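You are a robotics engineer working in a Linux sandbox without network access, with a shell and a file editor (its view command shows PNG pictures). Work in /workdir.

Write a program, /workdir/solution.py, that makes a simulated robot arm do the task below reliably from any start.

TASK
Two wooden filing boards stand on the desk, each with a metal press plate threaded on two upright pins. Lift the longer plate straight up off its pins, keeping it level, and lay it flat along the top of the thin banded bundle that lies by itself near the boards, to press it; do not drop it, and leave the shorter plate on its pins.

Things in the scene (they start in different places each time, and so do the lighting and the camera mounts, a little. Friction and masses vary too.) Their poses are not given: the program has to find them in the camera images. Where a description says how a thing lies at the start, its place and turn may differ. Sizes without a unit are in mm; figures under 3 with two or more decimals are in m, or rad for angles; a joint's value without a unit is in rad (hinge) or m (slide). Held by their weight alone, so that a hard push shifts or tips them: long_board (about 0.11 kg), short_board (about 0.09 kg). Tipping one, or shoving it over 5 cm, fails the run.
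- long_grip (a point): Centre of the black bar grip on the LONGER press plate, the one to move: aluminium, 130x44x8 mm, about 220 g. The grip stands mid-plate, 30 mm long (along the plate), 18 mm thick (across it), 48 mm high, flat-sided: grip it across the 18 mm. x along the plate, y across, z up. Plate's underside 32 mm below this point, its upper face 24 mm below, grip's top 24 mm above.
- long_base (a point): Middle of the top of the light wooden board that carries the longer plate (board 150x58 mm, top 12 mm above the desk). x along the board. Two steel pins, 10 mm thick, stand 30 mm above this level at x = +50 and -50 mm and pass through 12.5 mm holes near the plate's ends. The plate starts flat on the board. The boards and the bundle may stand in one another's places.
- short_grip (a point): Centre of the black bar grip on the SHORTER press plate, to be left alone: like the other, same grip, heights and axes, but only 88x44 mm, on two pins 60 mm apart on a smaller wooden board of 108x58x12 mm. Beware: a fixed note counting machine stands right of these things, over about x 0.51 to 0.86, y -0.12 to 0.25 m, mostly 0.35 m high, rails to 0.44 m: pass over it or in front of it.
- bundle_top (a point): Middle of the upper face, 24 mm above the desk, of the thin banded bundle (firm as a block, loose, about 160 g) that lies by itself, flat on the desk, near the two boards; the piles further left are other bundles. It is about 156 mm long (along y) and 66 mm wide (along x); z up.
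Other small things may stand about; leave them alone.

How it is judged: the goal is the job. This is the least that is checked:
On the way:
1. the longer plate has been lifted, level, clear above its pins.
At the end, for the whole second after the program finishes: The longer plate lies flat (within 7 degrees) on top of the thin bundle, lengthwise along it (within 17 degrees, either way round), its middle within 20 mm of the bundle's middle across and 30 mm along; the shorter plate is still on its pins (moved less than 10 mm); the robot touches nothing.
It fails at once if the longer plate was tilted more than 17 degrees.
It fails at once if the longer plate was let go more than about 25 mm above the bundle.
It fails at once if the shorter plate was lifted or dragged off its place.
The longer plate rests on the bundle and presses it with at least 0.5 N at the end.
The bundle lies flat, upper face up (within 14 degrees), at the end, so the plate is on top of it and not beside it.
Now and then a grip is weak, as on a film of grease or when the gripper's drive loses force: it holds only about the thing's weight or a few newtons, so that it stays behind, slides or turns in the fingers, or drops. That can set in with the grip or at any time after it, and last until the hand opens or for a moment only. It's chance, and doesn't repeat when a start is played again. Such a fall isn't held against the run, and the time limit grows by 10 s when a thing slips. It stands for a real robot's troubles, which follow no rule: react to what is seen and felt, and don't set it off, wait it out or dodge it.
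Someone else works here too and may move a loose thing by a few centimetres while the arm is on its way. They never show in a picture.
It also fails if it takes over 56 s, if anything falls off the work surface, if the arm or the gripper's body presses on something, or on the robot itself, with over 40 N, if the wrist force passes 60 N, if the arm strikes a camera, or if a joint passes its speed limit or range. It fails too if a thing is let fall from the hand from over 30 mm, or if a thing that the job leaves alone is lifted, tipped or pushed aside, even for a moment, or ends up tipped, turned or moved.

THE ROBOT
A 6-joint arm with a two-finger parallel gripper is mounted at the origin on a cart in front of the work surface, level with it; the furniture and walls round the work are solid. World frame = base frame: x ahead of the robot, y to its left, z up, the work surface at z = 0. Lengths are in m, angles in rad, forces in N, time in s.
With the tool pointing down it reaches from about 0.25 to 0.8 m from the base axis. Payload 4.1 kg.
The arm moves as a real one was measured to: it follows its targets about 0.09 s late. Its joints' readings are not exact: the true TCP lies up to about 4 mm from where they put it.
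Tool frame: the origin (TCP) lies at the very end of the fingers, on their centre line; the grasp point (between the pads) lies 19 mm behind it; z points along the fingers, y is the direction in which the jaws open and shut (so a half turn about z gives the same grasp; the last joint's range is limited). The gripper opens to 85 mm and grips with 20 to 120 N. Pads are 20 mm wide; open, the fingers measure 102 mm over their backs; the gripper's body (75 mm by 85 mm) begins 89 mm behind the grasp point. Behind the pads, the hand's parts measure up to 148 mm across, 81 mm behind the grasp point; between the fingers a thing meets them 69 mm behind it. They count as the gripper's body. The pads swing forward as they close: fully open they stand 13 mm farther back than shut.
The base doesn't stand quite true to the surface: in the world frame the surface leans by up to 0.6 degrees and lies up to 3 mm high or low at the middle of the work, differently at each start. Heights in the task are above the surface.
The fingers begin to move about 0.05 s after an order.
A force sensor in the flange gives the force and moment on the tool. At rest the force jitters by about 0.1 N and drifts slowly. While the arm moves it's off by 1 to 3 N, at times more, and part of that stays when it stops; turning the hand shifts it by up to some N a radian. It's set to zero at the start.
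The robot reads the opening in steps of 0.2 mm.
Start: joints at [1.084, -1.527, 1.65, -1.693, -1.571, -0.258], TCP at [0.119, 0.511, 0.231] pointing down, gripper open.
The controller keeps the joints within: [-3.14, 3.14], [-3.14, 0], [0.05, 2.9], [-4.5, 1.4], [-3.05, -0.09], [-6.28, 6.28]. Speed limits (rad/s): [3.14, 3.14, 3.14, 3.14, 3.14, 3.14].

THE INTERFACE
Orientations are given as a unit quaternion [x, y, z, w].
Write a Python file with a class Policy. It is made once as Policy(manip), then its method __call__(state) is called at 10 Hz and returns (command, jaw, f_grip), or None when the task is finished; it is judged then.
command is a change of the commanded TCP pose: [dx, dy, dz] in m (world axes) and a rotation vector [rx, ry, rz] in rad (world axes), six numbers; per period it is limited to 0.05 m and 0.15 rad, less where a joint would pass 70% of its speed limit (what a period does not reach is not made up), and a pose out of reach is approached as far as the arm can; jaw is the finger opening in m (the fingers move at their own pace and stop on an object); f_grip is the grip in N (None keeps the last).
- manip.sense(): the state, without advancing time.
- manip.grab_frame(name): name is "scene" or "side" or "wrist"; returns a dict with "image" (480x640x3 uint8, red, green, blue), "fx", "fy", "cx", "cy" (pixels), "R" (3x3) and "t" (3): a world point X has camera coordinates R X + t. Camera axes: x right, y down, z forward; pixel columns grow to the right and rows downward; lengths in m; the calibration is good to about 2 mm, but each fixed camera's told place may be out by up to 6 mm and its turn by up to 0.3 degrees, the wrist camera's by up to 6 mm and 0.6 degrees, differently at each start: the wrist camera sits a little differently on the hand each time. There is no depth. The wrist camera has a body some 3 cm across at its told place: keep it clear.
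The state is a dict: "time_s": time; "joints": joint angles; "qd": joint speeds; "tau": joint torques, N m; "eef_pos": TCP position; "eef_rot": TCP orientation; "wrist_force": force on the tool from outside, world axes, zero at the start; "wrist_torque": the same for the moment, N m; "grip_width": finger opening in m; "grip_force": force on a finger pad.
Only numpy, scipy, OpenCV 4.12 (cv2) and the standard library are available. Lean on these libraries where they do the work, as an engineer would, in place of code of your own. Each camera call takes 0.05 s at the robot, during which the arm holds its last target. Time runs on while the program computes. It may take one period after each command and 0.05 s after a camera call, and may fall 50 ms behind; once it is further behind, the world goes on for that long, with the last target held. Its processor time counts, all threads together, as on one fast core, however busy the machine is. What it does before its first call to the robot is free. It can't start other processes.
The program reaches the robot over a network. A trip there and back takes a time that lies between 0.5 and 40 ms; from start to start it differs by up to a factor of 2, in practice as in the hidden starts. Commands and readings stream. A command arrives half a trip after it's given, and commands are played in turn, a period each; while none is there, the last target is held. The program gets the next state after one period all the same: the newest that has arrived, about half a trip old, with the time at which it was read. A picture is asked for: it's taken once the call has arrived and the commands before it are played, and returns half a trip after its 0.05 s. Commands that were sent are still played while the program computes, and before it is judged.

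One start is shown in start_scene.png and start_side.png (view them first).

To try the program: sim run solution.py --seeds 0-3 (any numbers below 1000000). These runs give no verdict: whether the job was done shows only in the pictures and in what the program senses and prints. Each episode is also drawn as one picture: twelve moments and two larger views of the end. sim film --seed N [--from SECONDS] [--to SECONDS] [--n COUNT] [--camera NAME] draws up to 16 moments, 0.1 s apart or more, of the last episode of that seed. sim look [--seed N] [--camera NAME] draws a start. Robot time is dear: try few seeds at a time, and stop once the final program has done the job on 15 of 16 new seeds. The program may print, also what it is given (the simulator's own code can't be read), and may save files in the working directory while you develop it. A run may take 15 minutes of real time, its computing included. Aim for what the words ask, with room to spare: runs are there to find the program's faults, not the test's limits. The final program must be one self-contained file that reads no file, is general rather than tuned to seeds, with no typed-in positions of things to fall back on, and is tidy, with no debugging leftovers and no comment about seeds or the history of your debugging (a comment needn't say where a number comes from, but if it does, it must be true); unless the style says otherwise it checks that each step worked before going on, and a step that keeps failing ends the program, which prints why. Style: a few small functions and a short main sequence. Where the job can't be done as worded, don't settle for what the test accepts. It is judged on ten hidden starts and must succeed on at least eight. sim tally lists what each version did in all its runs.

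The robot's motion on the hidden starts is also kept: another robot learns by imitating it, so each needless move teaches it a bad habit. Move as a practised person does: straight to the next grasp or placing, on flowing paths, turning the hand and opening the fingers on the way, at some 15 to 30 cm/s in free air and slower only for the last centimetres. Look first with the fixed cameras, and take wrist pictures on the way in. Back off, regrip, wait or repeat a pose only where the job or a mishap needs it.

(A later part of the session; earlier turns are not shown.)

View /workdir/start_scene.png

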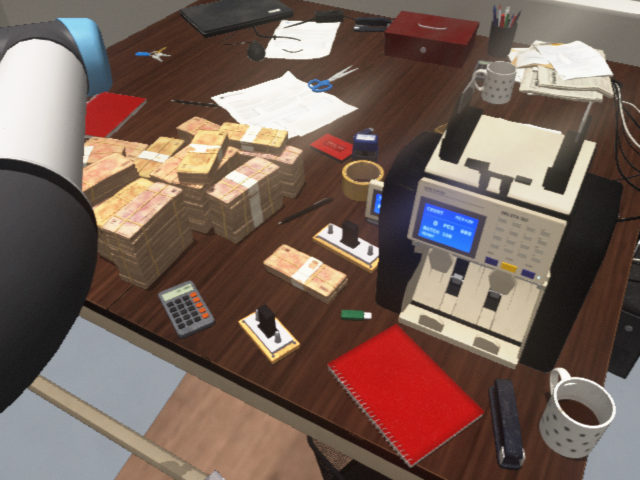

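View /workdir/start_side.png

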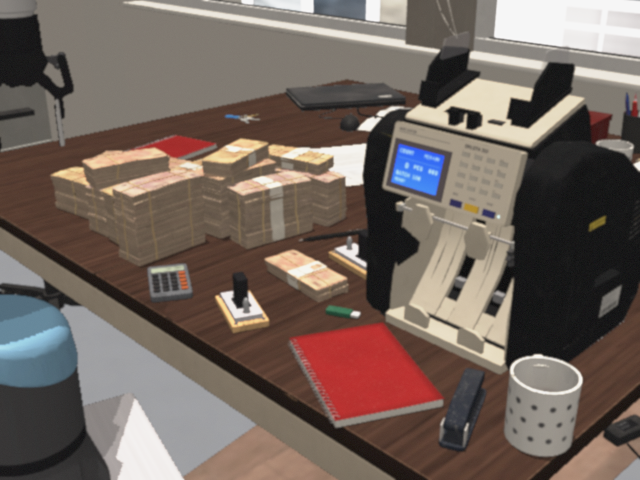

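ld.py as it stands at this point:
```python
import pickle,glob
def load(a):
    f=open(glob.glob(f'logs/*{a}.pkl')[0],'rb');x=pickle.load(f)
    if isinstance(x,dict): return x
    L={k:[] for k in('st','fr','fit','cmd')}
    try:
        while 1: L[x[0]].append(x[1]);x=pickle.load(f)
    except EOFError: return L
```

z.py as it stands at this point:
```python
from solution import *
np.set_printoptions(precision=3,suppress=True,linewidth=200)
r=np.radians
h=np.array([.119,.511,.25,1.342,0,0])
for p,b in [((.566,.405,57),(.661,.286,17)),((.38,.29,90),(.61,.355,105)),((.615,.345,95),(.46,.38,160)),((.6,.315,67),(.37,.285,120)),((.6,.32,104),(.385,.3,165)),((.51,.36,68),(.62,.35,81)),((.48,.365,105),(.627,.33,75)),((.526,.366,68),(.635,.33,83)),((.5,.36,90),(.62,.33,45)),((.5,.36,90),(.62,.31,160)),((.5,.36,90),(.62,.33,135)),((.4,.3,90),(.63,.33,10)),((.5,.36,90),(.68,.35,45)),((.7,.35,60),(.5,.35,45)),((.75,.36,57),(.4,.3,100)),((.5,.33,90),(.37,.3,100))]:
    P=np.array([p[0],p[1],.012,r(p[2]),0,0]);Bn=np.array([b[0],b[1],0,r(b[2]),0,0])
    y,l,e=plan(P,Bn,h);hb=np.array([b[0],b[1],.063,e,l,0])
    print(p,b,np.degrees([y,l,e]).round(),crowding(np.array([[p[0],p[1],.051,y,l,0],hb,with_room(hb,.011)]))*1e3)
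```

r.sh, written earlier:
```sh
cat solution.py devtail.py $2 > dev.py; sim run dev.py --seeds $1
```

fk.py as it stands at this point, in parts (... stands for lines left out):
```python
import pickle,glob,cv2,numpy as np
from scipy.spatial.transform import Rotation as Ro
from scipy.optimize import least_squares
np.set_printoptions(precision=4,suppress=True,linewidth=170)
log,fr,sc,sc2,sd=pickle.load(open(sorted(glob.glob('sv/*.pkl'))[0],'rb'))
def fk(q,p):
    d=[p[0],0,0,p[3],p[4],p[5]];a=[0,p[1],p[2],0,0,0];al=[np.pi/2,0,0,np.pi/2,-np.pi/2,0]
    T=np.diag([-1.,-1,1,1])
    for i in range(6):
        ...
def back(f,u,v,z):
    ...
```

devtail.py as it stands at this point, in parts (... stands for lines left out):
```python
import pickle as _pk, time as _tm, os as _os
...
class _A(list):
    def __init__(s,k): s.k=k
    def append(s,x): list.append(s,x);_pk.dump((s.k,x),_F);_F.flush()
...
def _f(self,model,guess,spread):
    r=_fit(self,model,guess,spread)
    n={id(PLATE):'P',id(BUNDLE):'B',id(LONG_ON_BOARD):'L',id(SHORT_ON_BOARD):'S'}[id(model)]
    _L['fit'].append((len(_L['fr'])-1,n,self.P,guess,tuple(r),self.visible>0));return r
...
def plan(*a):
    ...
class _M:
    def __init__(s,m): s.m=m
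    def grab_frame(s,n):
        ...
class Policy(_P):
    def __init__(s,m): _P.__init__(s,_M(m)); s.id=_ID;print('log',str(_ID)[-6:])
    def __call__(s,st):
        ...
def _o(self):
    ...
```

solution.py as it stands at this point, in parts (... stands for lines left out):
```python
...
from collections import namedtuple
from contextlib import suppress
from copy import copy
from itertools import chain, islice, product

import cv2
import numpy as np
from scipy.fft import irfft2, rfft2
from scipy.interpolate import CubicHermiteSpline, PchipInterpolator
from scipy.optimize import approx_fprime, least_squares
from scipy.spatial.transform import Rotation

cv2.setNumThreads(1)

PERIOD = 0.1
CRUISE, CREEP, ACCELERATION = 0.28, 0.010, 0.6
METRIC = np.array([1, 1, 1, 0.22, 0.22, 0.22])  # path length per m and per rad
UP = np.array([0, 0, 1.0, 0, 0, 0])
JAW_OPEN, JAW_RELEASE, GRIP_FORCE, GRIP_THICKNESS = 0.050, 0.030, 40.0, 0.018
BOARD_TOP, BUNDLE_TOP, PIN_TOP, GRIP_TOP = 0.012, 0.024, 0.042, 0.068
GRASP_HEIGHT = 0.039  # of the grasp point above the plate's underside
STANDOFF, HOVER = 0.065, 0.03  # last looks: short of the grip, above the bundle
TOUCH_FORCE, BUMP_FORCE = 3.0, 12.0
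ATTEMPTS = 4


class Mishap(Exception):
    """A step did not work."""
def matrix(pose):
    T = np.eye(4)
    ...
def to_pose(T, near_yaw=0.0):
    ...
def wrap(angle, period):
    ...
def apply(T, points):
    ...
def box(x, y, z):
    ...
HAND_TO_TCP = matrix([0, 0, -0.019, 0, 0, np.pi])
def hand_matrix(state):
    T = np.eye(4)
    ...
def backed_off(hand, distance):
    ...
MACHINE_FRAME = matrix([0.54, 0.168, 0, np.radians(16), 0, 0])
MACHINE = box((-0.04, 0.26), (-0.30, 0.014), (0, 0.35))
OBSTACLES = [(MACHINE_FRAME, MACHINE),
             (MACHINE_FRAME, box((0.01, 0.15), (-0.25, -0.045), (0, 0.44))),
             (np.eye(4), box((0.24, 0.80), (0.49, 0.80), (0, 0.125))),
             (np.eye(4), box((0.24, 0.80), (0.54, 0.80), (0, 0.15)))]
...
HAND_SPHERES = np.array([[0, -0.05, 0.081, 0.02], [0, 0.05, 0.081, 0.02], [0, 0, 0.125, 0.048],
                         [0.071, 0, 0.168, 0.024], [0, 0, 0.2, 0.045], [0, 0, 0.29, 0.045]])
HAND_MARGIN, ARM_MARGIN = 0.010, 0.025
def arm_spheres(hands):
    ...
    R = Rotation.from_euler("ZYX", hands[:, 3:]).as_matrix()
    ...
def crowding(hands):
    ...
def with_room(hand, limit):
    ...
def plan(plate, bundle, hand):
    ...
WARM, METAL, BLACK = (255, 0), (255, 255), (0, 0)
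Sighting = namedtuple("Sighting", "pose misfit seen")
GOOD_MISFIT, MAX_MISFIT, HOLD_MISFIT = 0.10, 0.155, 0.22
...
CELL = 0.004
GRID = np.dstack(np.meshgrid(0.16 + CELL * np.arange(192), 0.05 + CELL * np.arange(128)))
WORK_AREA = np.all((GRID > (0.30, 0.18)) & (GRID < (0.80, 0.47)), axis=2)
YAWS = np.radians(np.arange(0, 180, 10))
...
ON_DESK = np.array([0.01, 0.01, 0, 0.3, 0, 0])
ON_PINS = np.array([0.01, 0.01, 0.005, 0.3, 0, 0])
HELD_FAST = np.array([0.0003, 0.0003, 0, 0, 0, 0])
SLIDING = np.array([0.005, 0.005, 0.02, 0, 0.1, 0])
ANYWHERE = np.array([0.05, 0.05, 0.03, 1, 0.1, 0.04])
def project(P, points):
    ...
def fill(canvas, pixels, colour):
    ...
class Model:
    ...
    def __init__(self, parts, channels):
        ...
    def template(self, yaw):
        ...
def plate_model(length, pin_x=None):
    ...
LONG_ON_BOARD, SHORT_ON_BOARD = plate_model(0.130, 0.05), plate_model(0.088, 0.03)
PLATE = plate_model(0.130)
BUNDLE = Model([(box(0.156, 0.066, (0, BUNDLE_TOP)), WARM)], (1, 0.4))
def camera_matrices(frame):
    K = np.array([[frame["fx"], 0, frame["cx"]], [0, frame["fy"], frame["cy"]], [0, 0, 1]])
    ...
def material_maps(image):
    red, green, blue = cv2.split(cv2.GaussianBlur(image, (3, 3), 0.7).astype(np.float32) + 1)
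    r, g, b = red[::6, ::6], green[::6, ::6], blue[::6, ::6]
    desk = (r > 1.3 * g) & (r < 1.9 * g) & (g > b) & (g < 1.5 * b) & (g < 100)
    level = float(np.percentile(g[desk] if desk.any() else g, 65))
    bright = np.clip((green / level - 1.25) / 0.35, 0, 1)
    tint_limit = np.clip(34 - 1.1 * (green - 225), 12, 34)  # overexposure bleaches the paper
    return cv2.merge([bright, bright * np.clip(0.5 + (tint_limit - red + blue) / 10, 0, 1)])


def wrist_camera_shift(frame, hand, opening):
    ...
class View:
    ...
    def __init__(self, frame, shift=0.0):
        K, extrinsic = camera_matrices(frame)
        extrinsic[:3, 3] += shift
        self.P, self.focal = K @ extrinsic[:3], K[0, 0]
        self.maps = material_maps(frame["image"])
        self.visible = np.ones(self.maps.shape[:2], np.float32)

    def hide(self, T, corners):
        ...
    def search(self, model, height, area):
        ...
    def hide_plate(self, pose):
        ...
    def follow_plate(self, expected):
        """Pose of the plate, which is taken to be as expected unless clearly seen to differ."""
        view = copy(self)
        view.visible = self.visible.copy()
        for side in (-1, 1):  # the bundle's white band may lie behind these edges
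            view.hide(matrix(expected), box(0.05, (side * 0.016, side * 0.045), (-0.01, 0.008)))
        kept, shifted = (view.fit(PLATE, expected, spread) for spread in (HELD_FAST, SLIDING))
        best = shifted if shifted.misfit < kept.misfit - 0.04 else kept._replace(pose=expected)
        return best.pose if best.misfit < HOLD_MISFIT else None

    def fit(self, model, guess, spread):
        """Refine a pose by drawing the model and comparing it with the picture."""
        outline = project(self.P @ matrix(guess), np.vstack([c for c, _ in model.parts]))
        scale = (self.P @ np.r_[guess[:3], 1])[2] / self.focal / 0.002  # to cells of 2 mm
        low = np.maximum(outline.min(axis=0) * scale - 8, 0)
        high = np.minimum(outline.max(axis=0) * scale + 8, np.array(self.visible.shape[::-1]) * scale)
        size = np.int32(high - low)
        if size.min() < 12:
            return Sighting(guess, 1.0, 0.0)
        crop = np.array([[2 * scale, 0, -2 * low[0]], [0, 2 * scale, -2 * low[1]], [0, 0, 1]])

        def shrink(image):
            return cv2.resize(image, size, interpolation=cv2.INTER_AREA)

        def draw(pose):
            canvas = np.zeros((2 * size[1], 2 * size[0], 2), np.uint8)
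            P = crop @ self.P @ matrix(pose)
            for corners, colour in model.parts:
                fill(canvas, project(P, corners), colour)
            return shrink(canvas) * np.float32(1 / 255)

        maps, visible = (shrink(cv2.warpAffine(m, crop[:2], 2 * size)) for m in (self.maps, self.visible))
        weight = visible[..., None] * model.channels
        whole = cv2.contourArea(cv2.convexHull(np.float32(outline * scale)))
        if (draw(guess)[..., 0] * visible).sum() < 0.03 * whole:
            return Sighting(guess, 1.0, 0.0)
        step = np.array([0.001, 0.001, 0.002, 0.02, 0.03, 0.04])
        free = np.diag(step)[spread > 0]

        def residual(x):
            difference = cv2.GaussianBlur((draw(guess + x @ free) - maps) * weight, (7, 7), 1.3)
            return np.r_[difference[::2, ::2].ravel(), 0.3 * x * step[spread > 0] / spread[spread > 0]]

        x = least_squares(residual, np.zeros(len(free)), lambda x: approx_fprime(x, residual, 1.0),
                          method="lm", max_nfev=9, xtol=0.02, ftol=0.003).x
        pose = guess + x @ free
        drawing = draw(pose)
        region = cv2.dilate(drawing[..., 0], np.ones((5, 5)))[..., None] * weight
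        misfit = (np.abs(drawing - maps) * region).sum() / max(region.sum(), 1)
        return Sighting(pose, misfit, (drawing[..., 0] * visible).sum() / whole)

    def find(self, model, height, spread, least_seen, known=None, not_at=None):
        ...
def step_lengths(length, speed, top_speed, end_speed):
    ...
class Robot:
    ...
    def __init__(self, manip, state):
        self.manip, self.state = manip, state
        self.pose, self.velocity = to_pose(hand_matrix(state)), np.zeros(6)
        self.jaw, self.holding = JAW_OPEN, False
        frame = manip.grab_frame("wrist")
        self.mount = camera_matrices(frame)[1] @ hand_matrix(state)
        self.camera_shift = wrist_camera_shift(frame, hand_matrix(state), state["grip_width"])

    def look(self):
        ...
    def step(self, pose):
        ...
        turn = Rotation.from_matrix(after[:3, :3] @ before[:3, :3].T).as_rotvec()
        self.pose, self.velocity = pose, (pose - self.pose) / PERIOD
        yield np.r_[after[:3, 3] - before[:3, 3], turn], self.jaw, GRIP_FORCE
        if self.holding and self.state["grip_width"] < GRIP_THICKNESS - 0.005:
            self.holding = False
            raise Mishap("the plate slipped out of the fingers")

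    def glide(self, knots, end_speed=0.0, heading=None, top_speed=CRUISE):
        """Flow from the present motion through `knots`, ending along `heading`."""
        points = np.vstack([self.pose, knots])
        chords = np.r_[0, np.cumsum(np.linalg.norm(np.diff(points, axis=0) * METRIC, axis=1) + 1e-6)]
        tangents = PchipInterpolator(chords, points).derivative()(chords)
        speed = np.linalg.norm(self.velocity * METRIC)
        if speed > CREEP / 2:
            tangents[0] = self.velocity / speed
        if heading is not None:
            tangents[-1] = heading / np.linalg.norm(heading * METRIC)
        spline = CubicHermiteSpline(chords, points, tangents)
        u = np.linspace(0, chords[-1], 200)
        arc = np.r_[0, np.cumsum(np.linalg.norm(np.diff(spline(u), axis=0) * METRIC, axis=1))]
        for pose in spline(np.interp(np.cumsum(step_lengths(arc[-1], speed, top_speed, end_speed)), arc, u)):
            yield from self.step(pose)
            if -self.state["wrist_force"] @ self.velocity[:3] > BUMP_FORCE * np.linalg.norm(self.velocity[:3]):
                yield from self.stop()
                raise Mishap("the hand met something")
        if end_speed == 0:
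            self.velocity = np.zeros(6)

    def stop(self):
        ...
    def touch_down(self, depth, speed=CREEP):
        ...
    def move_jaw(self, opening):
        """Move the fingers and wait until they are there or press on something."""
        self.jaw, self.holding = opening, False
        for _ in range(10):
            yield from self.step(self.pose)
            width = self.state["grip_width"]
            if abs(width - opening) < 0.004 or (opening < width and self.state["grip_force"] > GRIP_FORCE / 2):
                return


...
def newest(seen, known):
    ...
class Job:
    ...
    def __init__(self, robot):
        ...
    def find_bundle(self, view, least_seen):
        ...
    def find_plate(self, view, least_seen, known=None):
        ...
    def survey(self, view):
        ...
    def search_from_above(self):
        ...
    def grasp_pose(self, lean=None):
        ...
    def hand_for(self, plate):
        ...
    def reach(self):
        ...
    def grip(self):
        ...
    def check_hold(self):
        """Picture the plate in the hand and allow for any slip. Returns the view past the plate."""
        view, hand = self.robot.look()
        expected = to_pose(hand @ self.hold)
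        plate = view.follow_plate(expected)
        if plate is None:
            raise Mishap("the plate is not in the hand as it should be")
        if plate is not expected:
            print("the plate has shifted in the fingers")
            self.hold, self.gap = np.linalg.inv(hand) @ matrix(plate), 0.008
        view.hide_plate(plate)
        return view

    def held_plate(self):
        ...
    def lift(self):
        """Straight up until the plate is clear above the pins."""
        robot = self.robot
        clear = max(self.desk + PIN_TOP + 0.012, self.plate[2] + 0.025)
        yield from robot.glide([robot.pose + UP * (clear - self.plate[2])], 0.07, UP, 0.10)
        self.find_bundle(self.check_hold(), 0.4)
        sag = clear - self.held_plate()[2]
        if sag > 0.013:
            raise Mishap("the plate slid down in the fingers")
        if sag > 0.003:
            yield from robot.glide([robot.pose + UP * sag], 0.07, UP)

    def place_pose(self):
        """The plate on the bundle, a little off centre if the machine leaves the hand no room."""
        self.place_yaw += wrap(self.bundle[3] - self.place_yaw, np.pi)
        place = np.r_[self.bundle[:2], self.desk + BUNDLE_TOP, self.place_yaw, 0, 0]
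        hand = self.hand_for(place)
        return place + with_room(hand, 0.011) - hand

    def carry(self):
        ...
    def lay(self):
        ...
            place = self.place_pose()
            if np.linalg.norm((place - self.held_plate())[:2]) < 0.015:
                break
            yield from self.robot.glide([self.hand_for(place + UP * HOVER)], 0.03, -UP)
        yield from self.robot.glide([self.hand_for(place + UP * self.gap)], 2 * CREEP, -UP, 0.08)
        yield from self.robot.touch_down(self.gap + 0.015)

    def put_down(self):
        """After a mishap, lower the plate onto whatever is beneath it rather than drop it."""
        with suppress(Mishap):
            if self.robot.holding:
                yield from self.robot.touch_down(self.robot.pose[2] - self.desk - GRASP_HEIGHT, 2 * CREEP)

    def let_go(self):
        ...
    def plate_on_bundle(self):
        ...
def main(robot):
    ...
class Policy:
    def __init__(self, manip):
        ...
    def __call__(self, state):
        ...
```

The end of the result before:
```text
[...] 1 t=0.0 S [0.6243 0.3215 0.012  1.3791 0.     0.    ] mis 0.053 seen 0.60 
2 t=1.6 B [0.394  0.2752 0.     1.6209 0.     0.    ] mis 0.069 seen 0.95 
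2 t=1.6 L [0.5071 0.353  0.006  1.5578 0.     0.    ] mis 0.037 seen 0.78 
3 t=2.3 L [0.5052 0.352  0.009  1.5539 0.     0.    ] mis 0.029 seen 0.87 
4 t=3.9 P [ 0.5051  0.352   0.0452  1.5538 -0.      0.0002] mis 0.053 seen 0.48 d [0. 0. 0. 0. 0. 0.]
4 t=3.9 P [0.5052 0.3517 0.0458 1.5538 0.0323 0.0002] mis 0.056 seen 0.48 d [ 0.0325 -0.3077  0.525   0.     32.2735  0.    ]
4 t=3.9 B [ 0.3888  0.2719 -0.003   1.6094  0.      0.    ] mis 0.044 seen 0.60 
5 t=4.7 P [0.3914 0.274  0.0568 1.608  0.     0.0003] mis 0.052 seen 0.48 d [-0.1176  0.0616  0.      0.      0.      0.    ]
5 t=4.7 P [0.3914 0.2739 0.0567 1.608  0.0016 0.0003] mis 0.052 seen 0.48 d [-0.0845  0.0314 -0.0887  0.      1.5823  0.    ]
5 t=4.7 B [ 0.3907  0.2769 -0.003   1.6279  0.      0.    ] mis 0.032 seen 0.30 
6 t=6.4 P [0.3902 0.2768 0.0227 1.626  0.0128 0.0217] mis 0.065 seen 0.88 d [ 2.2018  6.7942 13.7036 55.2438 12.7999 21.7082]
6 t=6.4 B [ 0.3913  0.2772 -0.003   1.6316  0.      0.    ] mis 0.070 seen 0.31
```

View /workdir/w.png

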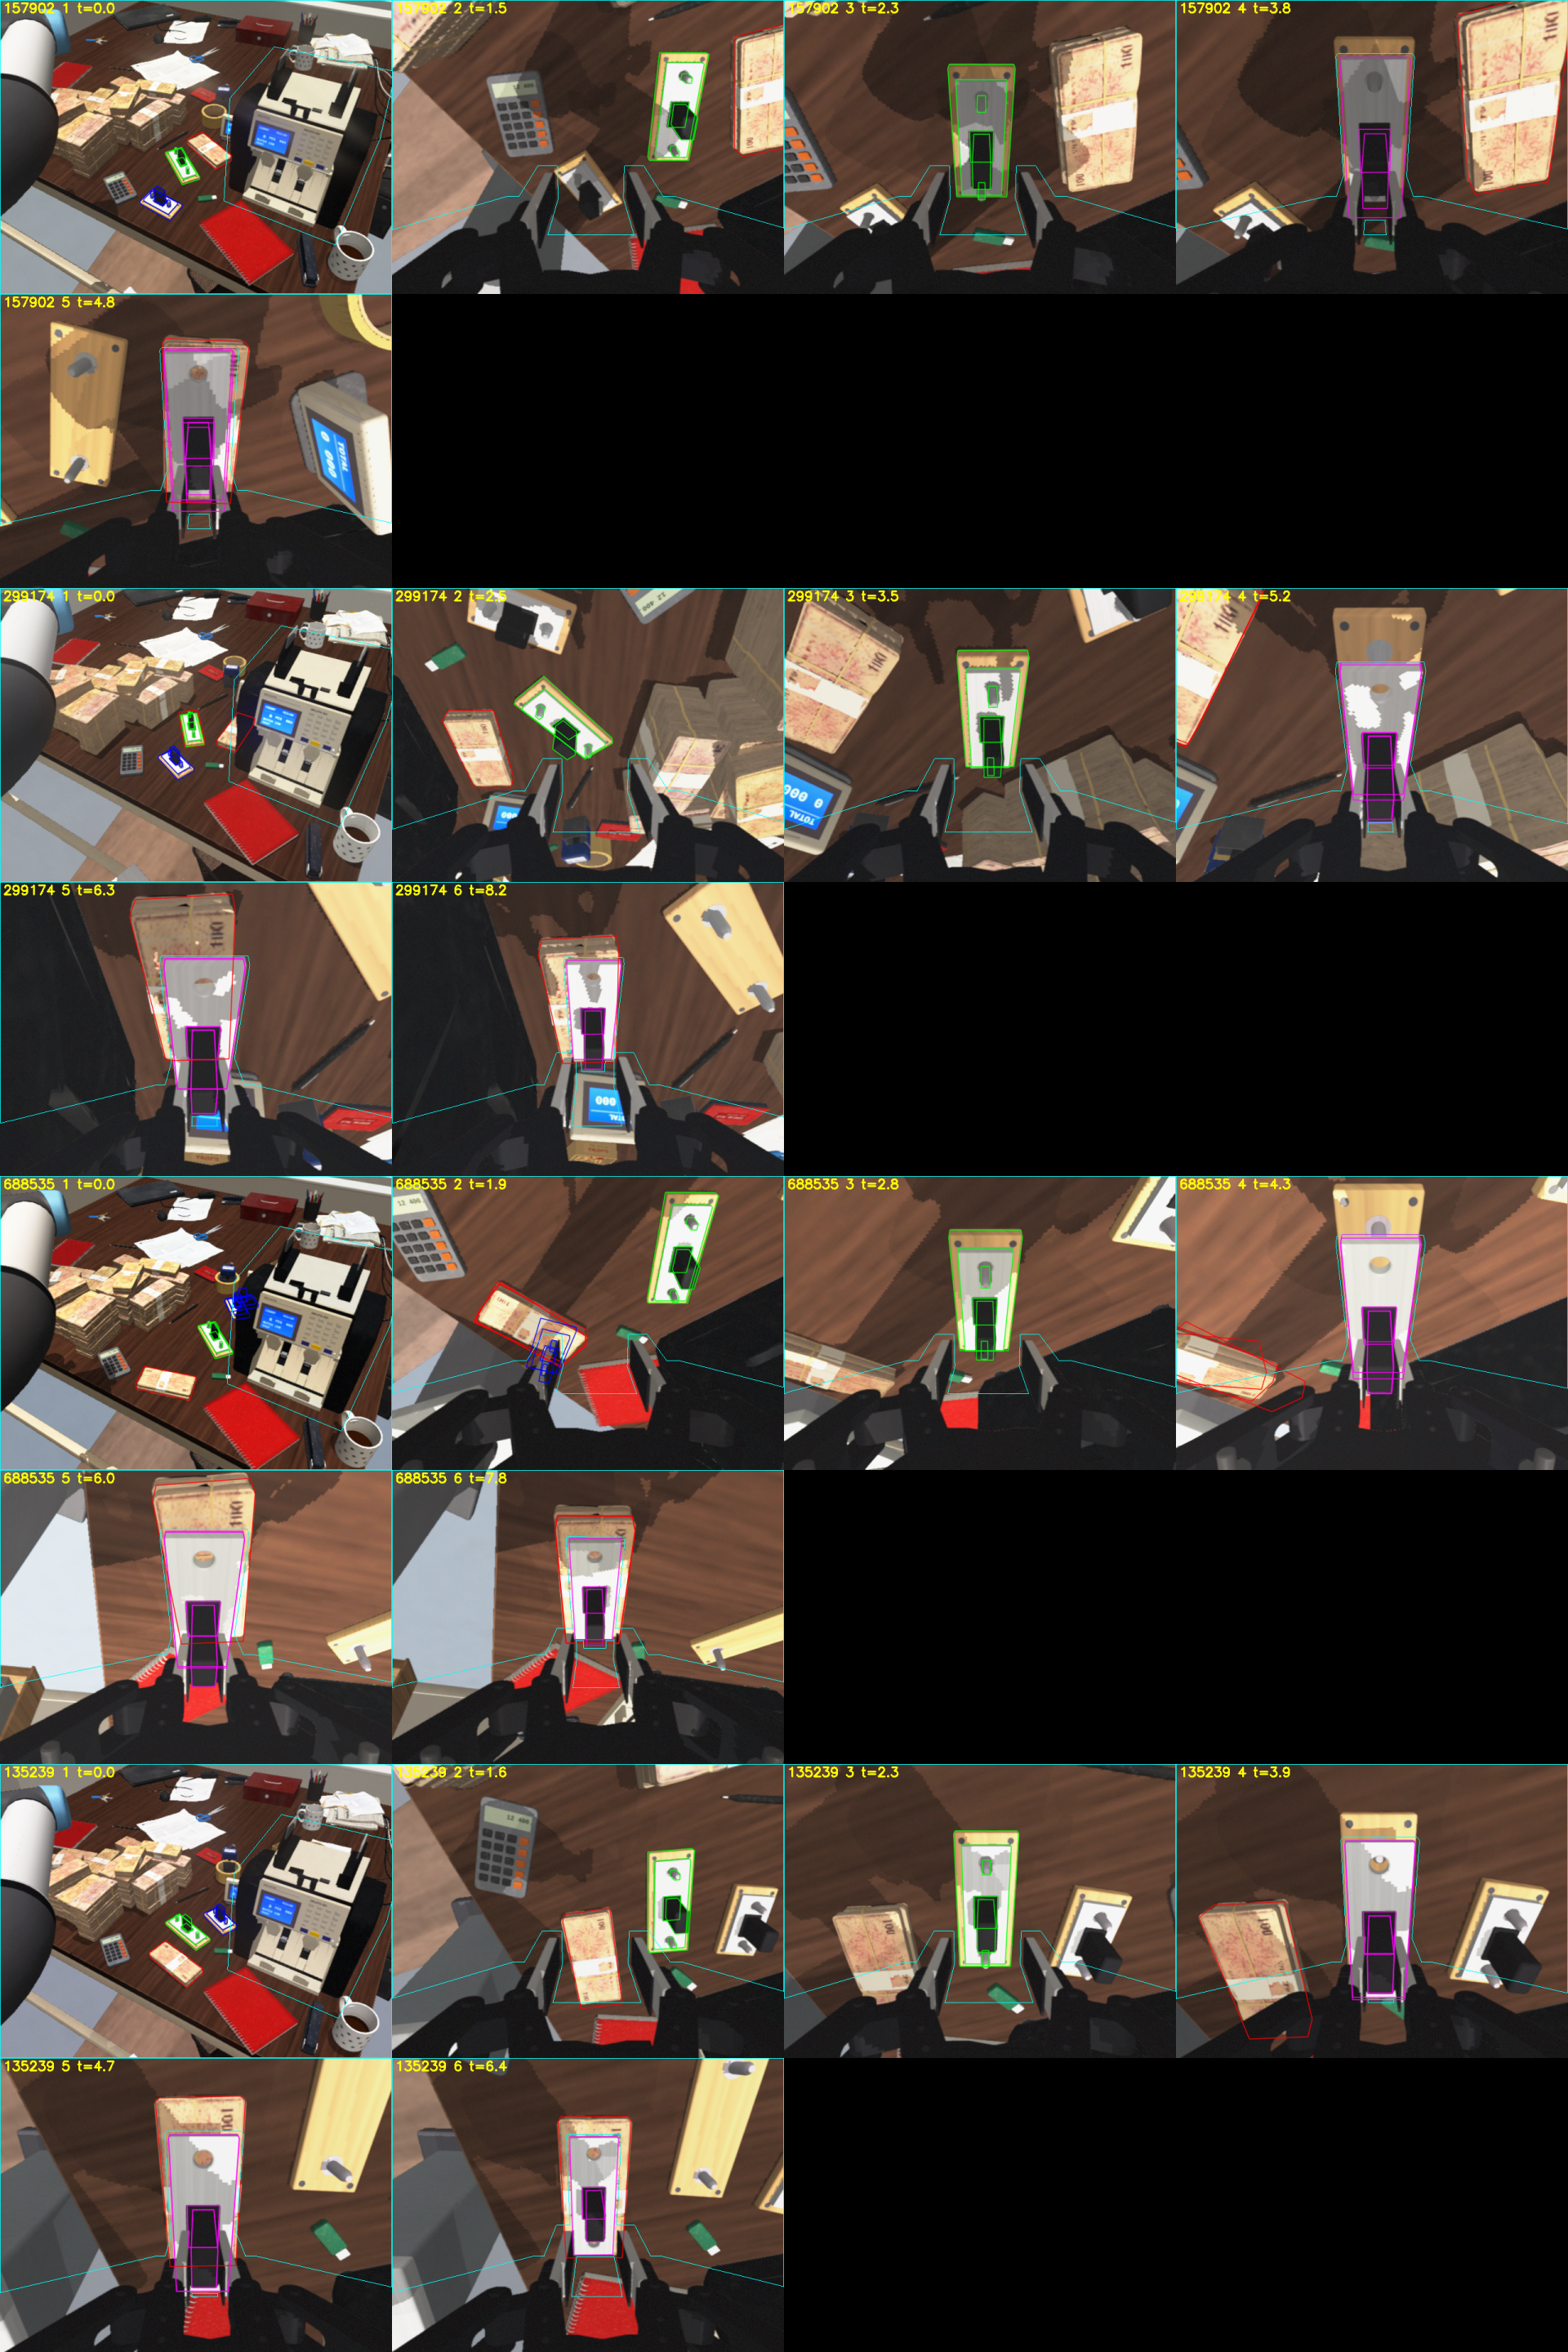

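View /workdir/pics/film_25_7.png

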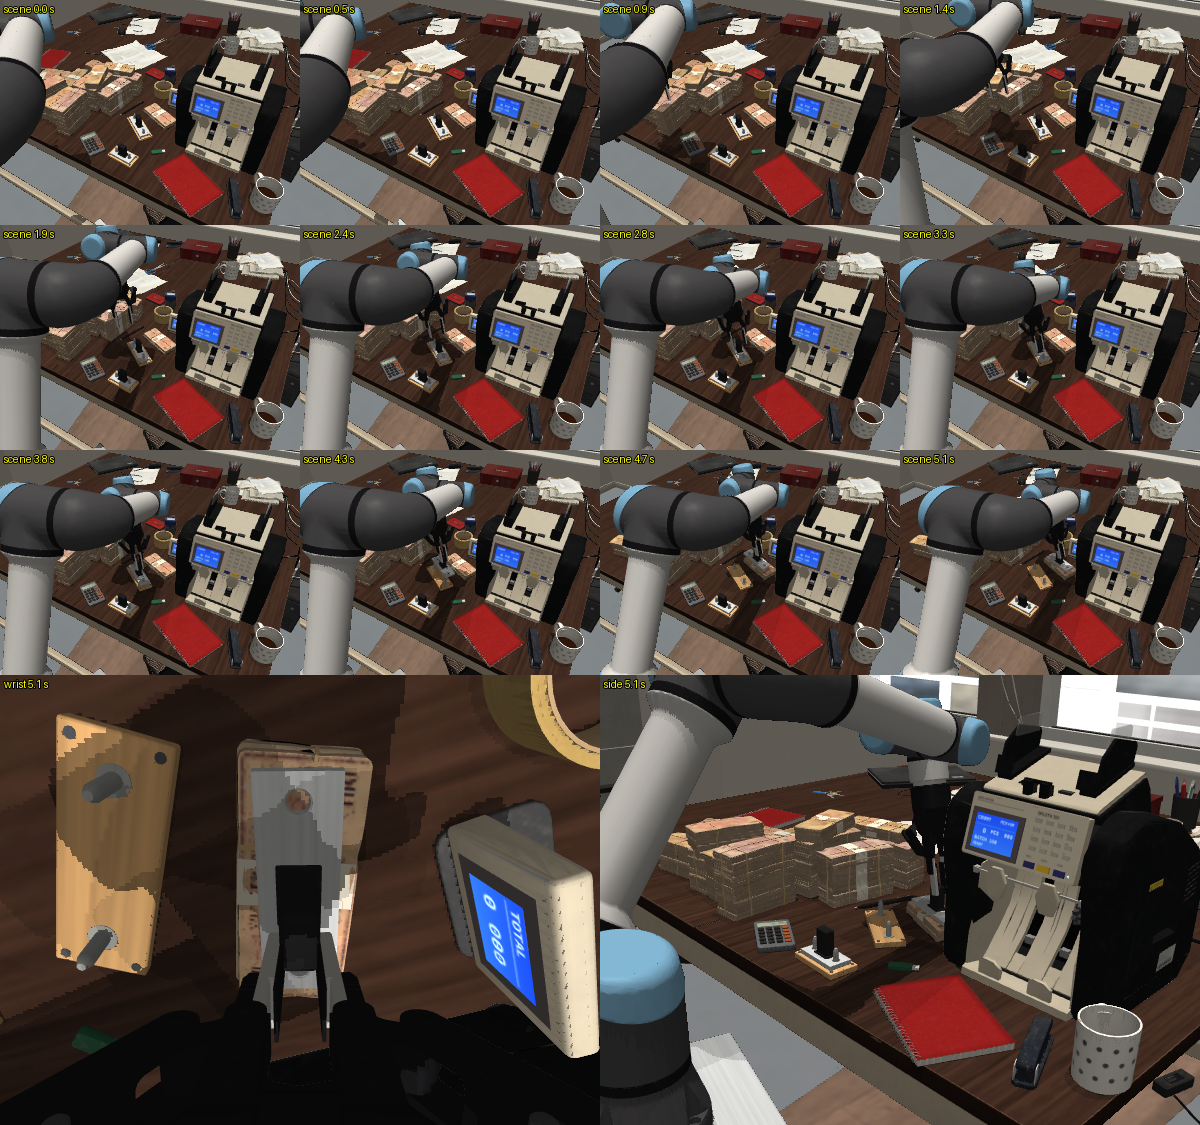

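```bash
cd /workdir; cat > z.py <<'E'
from ld import load
from solution import *
L=load('157902')
R=[]
for k in(3,4,5):
    im=L['fr'][k][1]['image'];m=material_maps(im)
    r,g,b=[im[::6,::6,i].astype('f4') for i in range(3)]
    desk = (r > 1.3 * g) & (r < 1.9 * g) & (g > b) & (g < 1.5 * b) & (g < 100)
    print(np.percentile(g[desk],[20,50,65,80]),im[60:340:14,322].tolist())
    o=[cv2.resize(a[50:420,240:400],None,fx=2,fy=2,interpolation=cv2.INTER_CUBIC) for a in (im[...,::-1],(np.dstack([m[...,1],m[...,0],m[...,0]])*255).astype('u1'))]
    R.append(np.hstack(o))
cv2.imwrite('w.png',np.hstack(R))
E
python3 z.py
```

View /workdir/w.png

```text
[39. 58. 61. 64.] [[58, 39, 33], [51, 36, 30], [45, 34, 26], [44, 32, 28], [127, 96, 63], [110, 108, 108], [116, 113, 114], [91, 92, 87], [94, 93, 90], [117, 116, 115], [116, 114, 114], [48, 45, 49], [30, 26, 29], [22, 25, 24], [26, 24, 28], [31, 31, 29], [33, 29, 33], [36, 34, 36], [92, 91, 88], [98, 96, 94]]
[36. 54. 57. 61.] [[110, 85, 57], [126, 94, 59], [122, 92, 62], [112, 111, 109], [104, 101, 99], [89, 88, 85], [94, 94, 89], [110, 109, 107], [111, 108, 108], [113, 112, 111], [66, 66, 65], [26, 29, 28], [29, 30, 30], [21, 24, 27], [23, 24, 23], [29, 28, 28], [27, 27, 27], [31, 32, 32], [29, 30, 27], [93, 91, 87]]
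[44. 65. 70. 73.] [[75, 51, 40], [143, 121, 98], [164, 123, 96], [206, 204, 202], [159, 155, 154], [134, 93, 73], [123, 121, 119], [132, 130, 128], [133, 130, 130], [134, 132, 130], [83, 80, 81], [31, 32, 30], [29, 29, 31], [28, 27, 29], [29, 26, 33], [28, 30, 32], [49, 50, 50], [49, 50, 51], [55, 51, 56], [176, 175, 171]]
```

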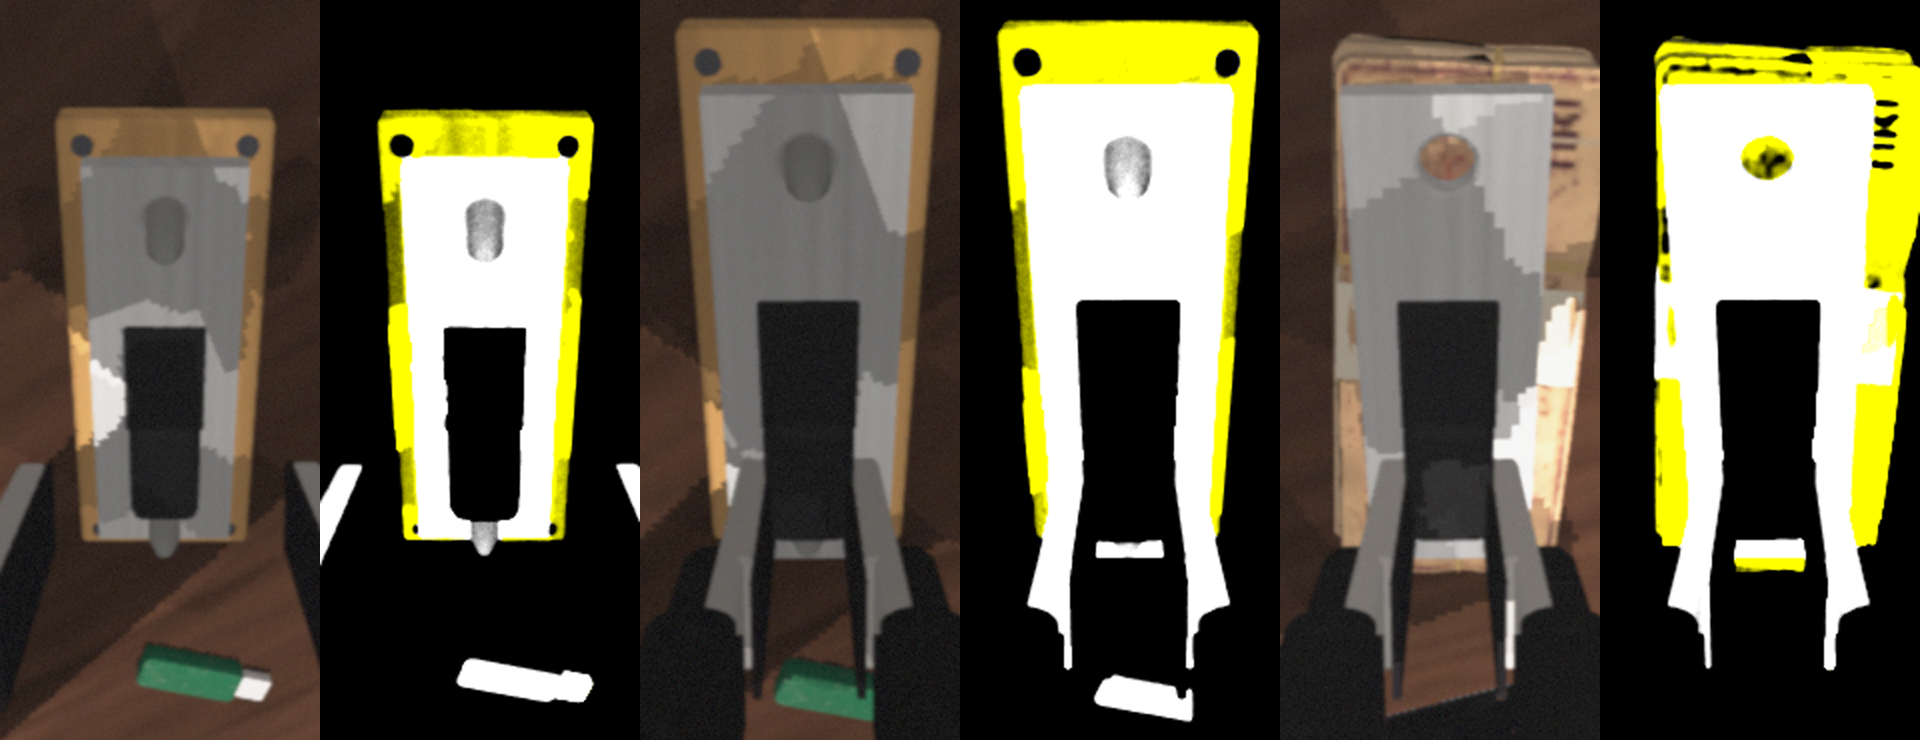

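```bash
cd /workdir; cat > z.py <<'E'
from ld import load
import solution as S,time
from solution import *
np.set_printoptions(precision=4,suppress=True,linewidth=200)
ls=S.least_squares
def mk(L,i):
    k,n,P,g,r,vis=L['fit'][i];v=View(L['fr'][k][1]);v.P=P;v.visible=vis.astype('f4');return v,g,n,k
for opts in [dict(method='lm',max_nfev=9,xtol=.02,ftol=.003),dict(method='lm',max_nfev=30,xtol=1e-3,ftol=1e-4),dict(method='trf',max_nfev=12,xtol=1e-3,ftol=.003,x_scale=8.),dict(method='dogbox',max_nfev=12,xtol=1e-3,ftol=.003,x_scale=8.)]:
    def w(f,x,j,**k):
        r=ls(f,x,j,**opts);w.r=r;return r
    S.least_squares=w;print(opts)
    for a,idx,m,sp in(('157902',[7,10],PLATE,SLIDING),('688535',[13,18],PLATE,SLIDING),('299174',[8,13],PLATE,SLIDING),('688535',[21,22],BUNDLE,ON_DESK)):
      L=load(a)
      for i in idx:
        v,g,n,k=mk(L,i);t=time.time();r=v.fit(m,g,sp);print(' ',a,k,n,(r.pose-g)*1e3,'%.3f'%r.misfit,'cost %.2f'%w.r.cost,w.r.nfev,w.r.njev,'%.0f ms'%((time.time()-t)*1e3))
E
OMP_NUM_THREADS=1 python3 z.py
```

```text
{'method': 'lm', 'max_nfev': 9, 'xtol': 0.02, 'ftol': 0.003}
  157902 4 P [ 2.6782  7.1926 -5.5469  0.     82.8507  0.    ] 0.135 cost 5.74 9 6 29 ms
  157902 5 P [ -0.4798   0.6339 -10.2323   0.     -71.4387   0.    ] 0.116 cost 3.15 9 8 34 ms
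  688535 4 P [ 0.405   0.9111  2.2318  0.     81.999   0.    ] 0.079 cost 6.80 4 3 19 ms
  688535 5 P [-0.2882  0.3776  0.4874  0.     20.9474  0.    ] 0.036 cost 1.74 3 2 14 ms
  299174 4 P [-1.2493 -1.7679  3.1976  0.     55.0723  0.    ] 0.074 cost 8.61 7 2 16 ms
  299174 5 P [-0.6824 -0.2921  0.4468  0.      7.4606  0.    ] 0.032 cost 3.99 8 4 22 ms
  688535 6 P [-3.7249  3.1816  0.     30.9333  0.      0.    ] 0.256 cost 71.87 7 4 19 ms
  688535 6 B [ 2.8036 -4.2415  0.     -8.233   0.      0.    ] 0.146 cost 7.33 9 6 24 ms
{'method': 'lm', 'max_nfev': 30, 'xtol': 0.001, 'ftol': 0.0001}
  157902 4 P [  1.9343   6.7325 -14.6483   0.      19.0541   0.    ] 0.102 cost 2.22 23 15 61 ms
  157902 5 P [ -0.4773   0.6264 -10.1934   0.     -71.057    0.    ] 0.116 cost 3.15 14 9 38 ms
  688535 4 P [ 0.5066  1.0761  2.2082  0.     71.3717  0.    ] 0.078 cost 6.79 11 5 26 ms
  688535 5 P [-0.285   0.3759  0.494   0.     20.9282  0.    ] 0.037 cost 1.74 8 4 21 ms
  299174 4 P [-1.2398 -1.7599  3.2376  0.     54.3862  0.    ] 0.074 cost 8.61 10 4 22 ms
  299174 5 P [-0.6824 -0.2921  0.4468  0.      7.4606  0.    ] 0.032 cost 3.99 10 4 23 ms
  688535 6 P [-3.8338  3.2144  0.     30.423   0.      0.    ] 0.256 cost 71.87 10 6 27 ms
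  688535 6 B [ 2.8406 -4.2067  0.     -8.1489  0.      0.    ] 0.146 cost 7.32 12 7 29 ms
{'method': 'trf', 'max_nfev': 12, 'xtol': 0.001, 'ftol': 0.003, 'x_scale': 8.0}
  157902 4 P [ 3.3102 10.0112 -8.9765  0.     -1.187   0.    ] 0.143 cost 5.53 12 8 40 ms
  157902 5 P [ -0.4927  -0.2629 -13.7198   0.     -80.3645   0.    ] 0.078 cost 2.06 12 11 46 ms
  688535 4 P [ 0.405   0.9111  2.2318  0.     81.999   0.    ] 0.079 cost 6.80 9 3 19 ms
  688535 5 P [-0.2882  0.3776  0.4874  0.     20.9474  0.    ] 0.036 cost 1.74 3 3 14 ms
  299174 4 P [-1.2415 -1.7636  3.2543  0.     54.7426  0.    ] 0.074 cost 8.61 8 5 25 ms
  299174 5 P [-1.839  -0.5899  2.7517  0.     18.1647  0.    ] 0.029 cost 3.93 9 4 22 ms
  688535 6 P [-3.8388  3.2072  0.     29.8899  0.      0.    ] 0.255 cost 71.82 6 5 21 ms
  688535 6 B [ 2.8324 -4.2249  0.     -8.1922  0.      0.    ] 0.146 cost 7.32 9 7 28 ms
{'method': 'dogbox', 'max_nfev': 12, 'xtol': 0.001, 'ftol': 0.003, 'x_scale': 8.0}
  157902 4 P [ 2.9384  8.7936 -6.1439  0.      8.8502  0.    ] 0.136 cost 4.99 12 10 45 ms
  157902 5 P [  -0.3707    1.0761  -13.0033    0.     -123.0263    0.    ] 0.090 cost 2.84 12 9 42 ms
  688535 4 P [ 0.4524  0.9613  2.2443  0.     76.6588  0.    ] 0.079 cost 6.80 9 6 30 ms
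  688535 5 P [-0.2882  0.3776  0.4874  0.     20.9474  0.    ] 0.036 cost 1.74 3 3 14 ms
  299174 4 P [-1.2425 -1.7637  3.2436  0.     54.7927  0.    ] 0.074 cost 8.61 8 5 25 ms
  299174 5 P [-1.839  -0.5899  2.7517  0.     18.1647  0.    ] 0.029 cost 3.93 9 4 23 ms
  688535 6 P [-3.8766  3.1479  0.     31.5151  0.      0.    ] 0.256 cost 71.90 9 6 27 ms
  688535 6 B [ 2.8281 -4.2272  0.     -8.2444  0.      0.    ] 0.146 cost 7.31 12 7 34 ms
```

```bash
cd /workdir; python3 - <<'E'
s=open('solution.py').read()
def R(a,b):
    global s
    assert s.count(a)==1,a
    s=s.replace(a,b)
def B(a,b,new):
    global s
    i=s.index(a);j=s.index(b,i) if b else len(s)
    s=s[:i]+new+s[j:]
R("0.030, 40.0","0.030, 25.0")
R("0.065, 0.03  #","0.065, 0.035  #")
R("(green / level - 1.25) / 0.35","(green / level - 1.22) / 0.3")
R("import approx_fprime, least_squares","import least_squares")
R("self.P, self.focal = K @ extrinsic[:3], K[0, 0]","self.P, self.focal, self.eye = K @ extrinsic[:3], K[0, 0], np.linalg.inv(extrinsic)[:3, 3]")
R('''        kept, shifted = (view.fit(PLATE, expected, spread) for spread in (HELD_FAST, SLIDING))
''','''        kept = view.fit(PLATE, expected, HELD_FAST)
        if kept.misfit < 0.07:
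            return expected
        shifted = view.fit(PLATE, expected - np.outer(np.arange(0, 0.036, 0.003), UP), SLIDING)
''')
R('''    def fit(self, model, guess, spread):
        """Refine a pose by drawing the model and comparing it with the picture."""
        outline = project(self.P @ matrix(guess), np.vstack([c for c, _ in model.parts]))
''','''    def fit(self, model, guesses, spread):
        """Refine the best of the guessed poses by drawing the model and comparing it with the picture."""
        guesses = np.atleast_2d(guesses)
        guess = guesses[len(guesses) // 2]
        outline = project(self.P @ matrix(guess), np.vstack([c for c, _ in model.parts]))
''')
B("        step = np.array([0.001","        pose = guess + x @ free",'''
        def difference(pose):
            return cv2.GaussianBlur((draw(pose) - maps) * weight, (7, 7), 1.3)[::2, ::2].ravel()

        guess = min(guesses, key=lambda pose: np.linalg.norm(difference(pose)))
        step = np.array([0.0012, 0.0012, 0.005, 0.025, 0.05, 0.06])
        free = np.diag(step)
        ray = self.eye - guess[:3]
        free[2, :3] = ray * step[2] / ray[2]  # along the line of sight, height only changes size
        free, firmness = free[spread > 0], 0.3 * step[spread > 0] / spread[spread > 0]

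        def residual(x):
            return np.r_[difference(guess + x @ free), firmness * x]

        def jacobian(x):
            return np.column_stack([residual(x + dx) - residual(x - dx) for dx in np.eye(len(x)) / 2])

        x = least_squares(residual, np.zeros(len(free)), jacobian, method="lm", max_nfev=7, xtol=0.02, ftol=0.01).x
''')
R("        self.jaw, self.holding = JAW_OPEN, False\n","        self.jaw, self.holding, self.held_width = JAW_OPEN, False, None\n")
R('''    def glide(self, knots, end_speed=0.0, heading=None, top_speed=CRUISE):
        """Flow from the present motion through `knots`, ending along `heading`."""''','''    def feels_slip(self):
        """The pads sink in further as a grip slides out of them, and ease when the drive weakens."""
        width = self.state["grip_width"]
        changed = self.held_width is not None and abs(width - self.held_width) > 0.0004
        if changed or self.held_width is None:
            self.held_width = width
        return changed

    def glide(self, knots, end_speed=0.0, heading=None, top_speed=CRUISE):
        """Flow from the present motion through `knots`, ending along `heading`; False if a slip cuts it short."""''')
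R('''        if end_speed == 0:
            self.velocity = np.zeros(6)
''','''            if self.holding and self.feels_slip():
                return False
        if end_speed == 0:
            self.velocity = np.zeros(6)
        return True
''')
B("        self.jaw, self.holding = opening","# ------",'''        self.jaw, self.holding, self.held_width = opening, False, None
        for period in range(10):
            before = self.state["grip_width"]
            yield from self.step(self.pose)
            width = self.state["grip_width"]
            pressing = opening < width and self.state["grip_force"] > GRIP_FORCE / 2
            if pressing or abs(width - opening) < 0.004 or (period > 1 and width == before):
                return


''')
R("matrix(plate), 0.008\n","matrix(plate), 0.012\n")
B("        yield from robot.glide([robot.pose + UP * (clear","    def place_pose",'''        if not (yield from robot.glide([robot.pose + UP * (clear - self.plate[2])], 0.07, UP, 0.10)):
            raise Mishap("the grip is slipping")
        self.find_bundle(self.check_hold(), 0.4)
        if self.held_plate()[2] < clear - 0.005 or abs(self.held_plate()[4] - self.plate[4]) > 0.12:
            raise Mishap("the plate slid in the fingers")

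''')
B("    def carry","    def put_down",'''    def arch(self):
        """The plate's way to just above the bundle, high enough for the other grip if it is near."""
        start, end = self.held_plate(), self.place_pose() + UP * HOVER
        way = end - start
        if np.linalg.norm(way[:2]) < 0.03:
            return [end]
        height = self.desk + GRIP_TOP + 0.018
        route = np.linspace(start[:2], end[:2], 20)
        if self.short is not None and np.linalg.norm(route - self.short[:2], axis=1).min() > 0.10:
            height = self.desk + PIN_TOP + 0.028
        bend = min(0.3, 0.035 / np.linalg.norm(way * METRIC))
        shoulders = np.array([start + way * bend, end - way * bend])
        shoulders[:, 2] = max(height, start[2])
        return [*shoulders, end]

    def carry(self):
        while not (yield from self.robot.glide([self.hand_for(p) for p in self.arch()], 0.06, -UP)):
            self.check_hold()

    def lay(self):
        """Look past the plate for the bundle, follow it if it was moved, and set the plate on it."""
        for _ in range(ATTEMPTS):
            if not self.find_bundle(self.check_hold(), 0.08):
                print("the bundle is hidden: going by where it was last seen")
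            place = self.place_pose()
            if np.linalg.norm((place - self.held_plate())[:2]) > 0.015:
                yield from self.robot.glide([self.hand_for(place + UP * HOVER)], 0.03, -UP)
            elif (yield from self.robot.glide([self.hand_for(place + UP * self.gap)], 2 * CREEP, -UP, 0.08)):
                yield from self.robot.touch_down(self.gap + 0.015)
                return
        raise Mishap("cannot line the plate up with the bundle")

''')
open('solution.py','w').write(s)
s=open('devtail.py').read()
s=s.replace("self.P,guess,tuple","self.P,np.atleast_2d(guess)[0],tuple")
open('devtail.py','w').write(s)
E
cat > z.py <<'E'
from ld import load
import solution as S,time
from solution import *
np.set_printoptions(precision=4,suppress=True,linewidth=200)
for a in ('157902','688535','299174','135239'):
    L=load(a);done=set()
    for k,n,P,g,r,vis in L['fit']:
        if (k,n) in done or k<3 or n=='S': continue
        done.add((k,n))
        v=View(L['fr'][k][1]);v.P=P;v.visible=vis.astype('f4');t=time.time()
        if n=='P' and k<6: q=v.fit(PLATE,g-np.outer(np.arange(0,.036,.003),UP),SLIDING)
        else: q=v.fit({'B':BUNDLE,'L':LONG_ON_BOARD,'P':PLATE}[n],g,{'B':ON_DESK,'L':ON_PINS,'P':ANYWHERE}[n])
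        print(a,k,n,((q.pose-g)*1e3).round(1),((r[0]-g)*1e3).round(1),'%.3f (was %.3f)'%(q.misfit,r[1]),'%.0f ms'%((time.time()-t)*1e3))
E
OMP_NUM_THREADS=1 python3 z.py
```

```text
157902 3 L [-3.3 -2.4  0.2 -7.3  0.   0. ] [-2.7 -1.4  2.8 -0.4  0.   0. ] 0.049 (was 0.071) 20 ms
157902 4 P [  0.9   3.7 -26.5   0.  -22.8   0. ] [0.7 2.2 0.  0.  0.  0. ] 0.028 (was 0.254) 10 ms
157902 4 B [-2.2 -4.   0.  -3.1  0.   0. ] [-2.  -4.3  0.  -1.8  0.   0. ] 0.060 (was 0.063) 9 ms
157902 5 P [ -0.7  -2.5 -18.9   0.  -79.    0. ] [-0.2  0.4  0.   0.   0.   0. ] 0.048 (was 0.140) 13 ms
157902 5 B [-0.6 -3.5  0.   6.7  0.   0. ] [-0.6 -3.8  0.  13.9  0.   0. ] 0.066 (was 0.076) 10 ms
688535 3 L [-3.5 -3.1  0.3 -4.6  0.   0. ] [-2.3 -0.2  4.9 -3.1  0.   0. ] 0.034 (was 0.057) 17 ms
688535 4 P [ 0.3  0.6 -2.1  0.   0.5  0. ] [0.1 0.4 0.  0.  0.  0. ] 0.081 (was 0.053) 11 ms
688535 4 B [-1.2  4.4  0.   4.9  0.   0. ] [-1.5  4.3  0.  24.8  0.   0. ] 0.109 (was 0.101) 6 ms
688535 5 P [-0.4  0.4 -0.9  0.   0.7  0. ] [-0.2  0.3  0.   0.   0.   0. ] 0.046 (was 0.056) 16 ms
688535 5 B [ 8.7 -4.9  0.  62.9  0.   0. ] [ 9.4 -5.1  0.  70.1  0.   0. ] 0.089 (was 0.096) 12 ms
688535 6 P [ -5.6   7.2  14.8  31.5 -35.4  -2.5] [-2.3  2.2  9.1 28.5 18.9 -0.7] 0.082 (was 0.066) 23 ms
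688535 6 B [ 1.5 -2.4  0.  -9.4  0.   0. ] [ 2.8 -4.2  0.  -8.2  0.   0. ] 0.116 (was 0.146) 16 ms
299174 3 L [-3.8  4.4 -0.2 -4.6  0.   0. ] [-3.3  5.4 -1.1 -2.   0.   0. ] 0.027 (was 0.025) 20 ms
299174 4 P [-2.1 -3.4  2.3  0.  15.3  0. ] [-0.3 -0.3  0.   0.   0.   0. ] 0.086 (was 0.051) 10 ms
299174 4 B [ 0.6  3.4  0.  17.5  0.   0. ] [ 0.1  3.3  0.  20.5  0.   0. ] 0.053 (was 0.057) 8 ms
299174 5 P [-3.2 -0.9  4.1  0.  22.2  0. ] [-0. -0.  0.  0.  0.  0.] 0.023 (was 0.052) 16 ms
299174 5 B [-3.5  0.5  0.   6.2  0.   0. ] [-3.4  1.   0.  13.5  0.   0. ] 0.066 (was 0.080) 10 ms
299174 6 P [ -4.1  -1.   15.3  51.9  15.9 -18.8] [ -2.6  -0.3  13.6  56.5   4.4 -11.4] 0.041 (was 0.040) 22 ms
299174 6 B [ 0.1 -0.4  0.  -3.3  0.   0. ] [ 0.5 -0.   0.  -0.9  0.   0. ] 0.062 (was 0.066) 8 ms
135239 3 L [-2.  -1.4  2.2 -8.3  0.   0. ] [-2.  -1.   3.  -3.9  0.   0. ] 0.026 (was 0.029) 18 ms
135239 4 P [ 0.1  0.5  1.   0.  20.2  0. ] [0. 0. 0. 0. 0. 0.] 0.046 (was 0.053) 10 ms
135239 4 B [ -5.4  -2.8   0.  -17.4   0.    0. ] [ -5.3  -3.3   0.  -11.5   0.    0. ] 0.041 (was 0.044) 14 ms
135239 5 P [-0.2 -0.3 -0.5  0.   5.9  0. ] [-0.1  0.1  0.   0.   0.   0. ] 0.046 (was 0.052) 11 ms
135239 5 B [ 2.   5.1  0.  18.9  0.   0. ] [ 2.   5.   0.  18.5  0.   0. ] 0.034 (was 0.032) 12 ms
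135239 6 P [ 2.1  7.3 15.1 56.   4.2 25.8] [ 2.2  6.8 13.7 55.2 12.8 21.7] 0.069 (was 0.065) 22 ms
135239 6 B [ 0.3 -0.1  0.  -2.5  0.   0. ] [0.6 0.3 0.  3.7 0.  0. ] 0.073 (was 0.070) 7 ms
```

```bash
cd /workdir; sh r.sh 7-12
```

```text
seed 7: ran (7.92 s)
  peaks (forces smoothed over 0.04 s; joint_speed as a share of its limit): {'wrist_N': 6.71, 'joint_speed': 0.24}
  printed:
    log 130636
    plan [68. 25. 82.]
    plan [70. 20. 84.]
    rel [12.3  1.1 29.4  4.1  0.   0. ]
    done: the plate lies on the bundle
    shift [-0.4177 -0.7304 -3.5433] crowd 0.0
seed 8: ran (8.98 s)
  peaks (forces smoothed over 0.04 s; joint_speed as a share of its limit): {'wrist_N': 7.92, 'joint_speed': 0.29}; upsets: ['bundle was moved 16 mm at 4.5 s']
  printed:
    log 156246
    plan [105.  25. 166.]
    plan [106.  25. 165.]
    rel [ 2.9  0.1 29.2  0.   0.   0. ]
    done: the plate lies on the bundle
    shift [-0.6207  0.4193 -2.6691] crowd 0.0
seed 9: ran (8.24 s, 0.11 s of it while the program computed)
  peaks (forces smoothed over 0.04 s; joint_speed as a share of its limit): {'wrist_N': 6.84, 'joint_speed': 0.25}; upsets: ['bundle was moved 22 mm at 2.1 s']
  printed:
    log 533412
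    plan [106.  30.  75.]
    plan [107.  25.  74.]
    rel [ 5.7  4.9 22.7  6.6  0.   0. ]
    done: the plate lies on the bundle
    shift [ 3.6481 -1.1381 -3.545 ] crowd 0.003
seed 10: ran (8.12 s)
  peaks (forces smoothed over 0.04 s; joint_speed as a share of its limit): {'wrist_N': 5.58, 'joint_speed': 0.26}
  printed:
    log 214840
    plan [68. 30. 83.]
    plan [69. 25. 85.]
    rel [ 8.   0.3 24.3  0.9  0.   0. ]
    done: the plate lies on the bundle
    shift [-2.924   1.7363  1.825 ] crowd 0.0
seed 11: ran (8.12 s)
  peaks (forces smoothed over 0.04 s; joint_speed as a share of its limit): {'wrist_N': 20.09, 'joint_speed': 0.25}
  printed:
    log 140960
    plan [76. 15. 90.]
    plan [77. 15. 92.]
    rel [-0.3 -0.4 26.1  0.2  0.   0. ]
    done: the plate lies on the bundle
    shift [3.1249 3.4651 0.9064] crowd 0.0
seed 12: ran (7.75 s)
  peaks (forces smoothed over 0.04 s; joint_speed as a share of its limit): {'wrist_N': 17.91, 'joint_speed': 0.3}
  printed:
    log 853372
    plan [93. 20. 92.]
    plan [95. 20. 93.]
    rel [ 4.4 -0.3 29.4 -0.4  0.   0. ]
    done: the plate lies on the bundle
    shift [ 0.5831 -2.3126 -6.114 ] crowd 0.0
seed 7 drawn, picture: /workdir/pics/film_31_7.png
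seed 8 drawn, picture: /workdir/pics/film_31_8.png
seed 9 drawn, picture: /workdir/pics/film_31_9.png
seed 10 drawn, picture: /workdir/pics/film_31_10.png
seed 11 drawn, picture: /workdir/pics/film_31_11.png
seed 12 drawn, picture: /workdir/pics/film_31_12.png
6 run
```

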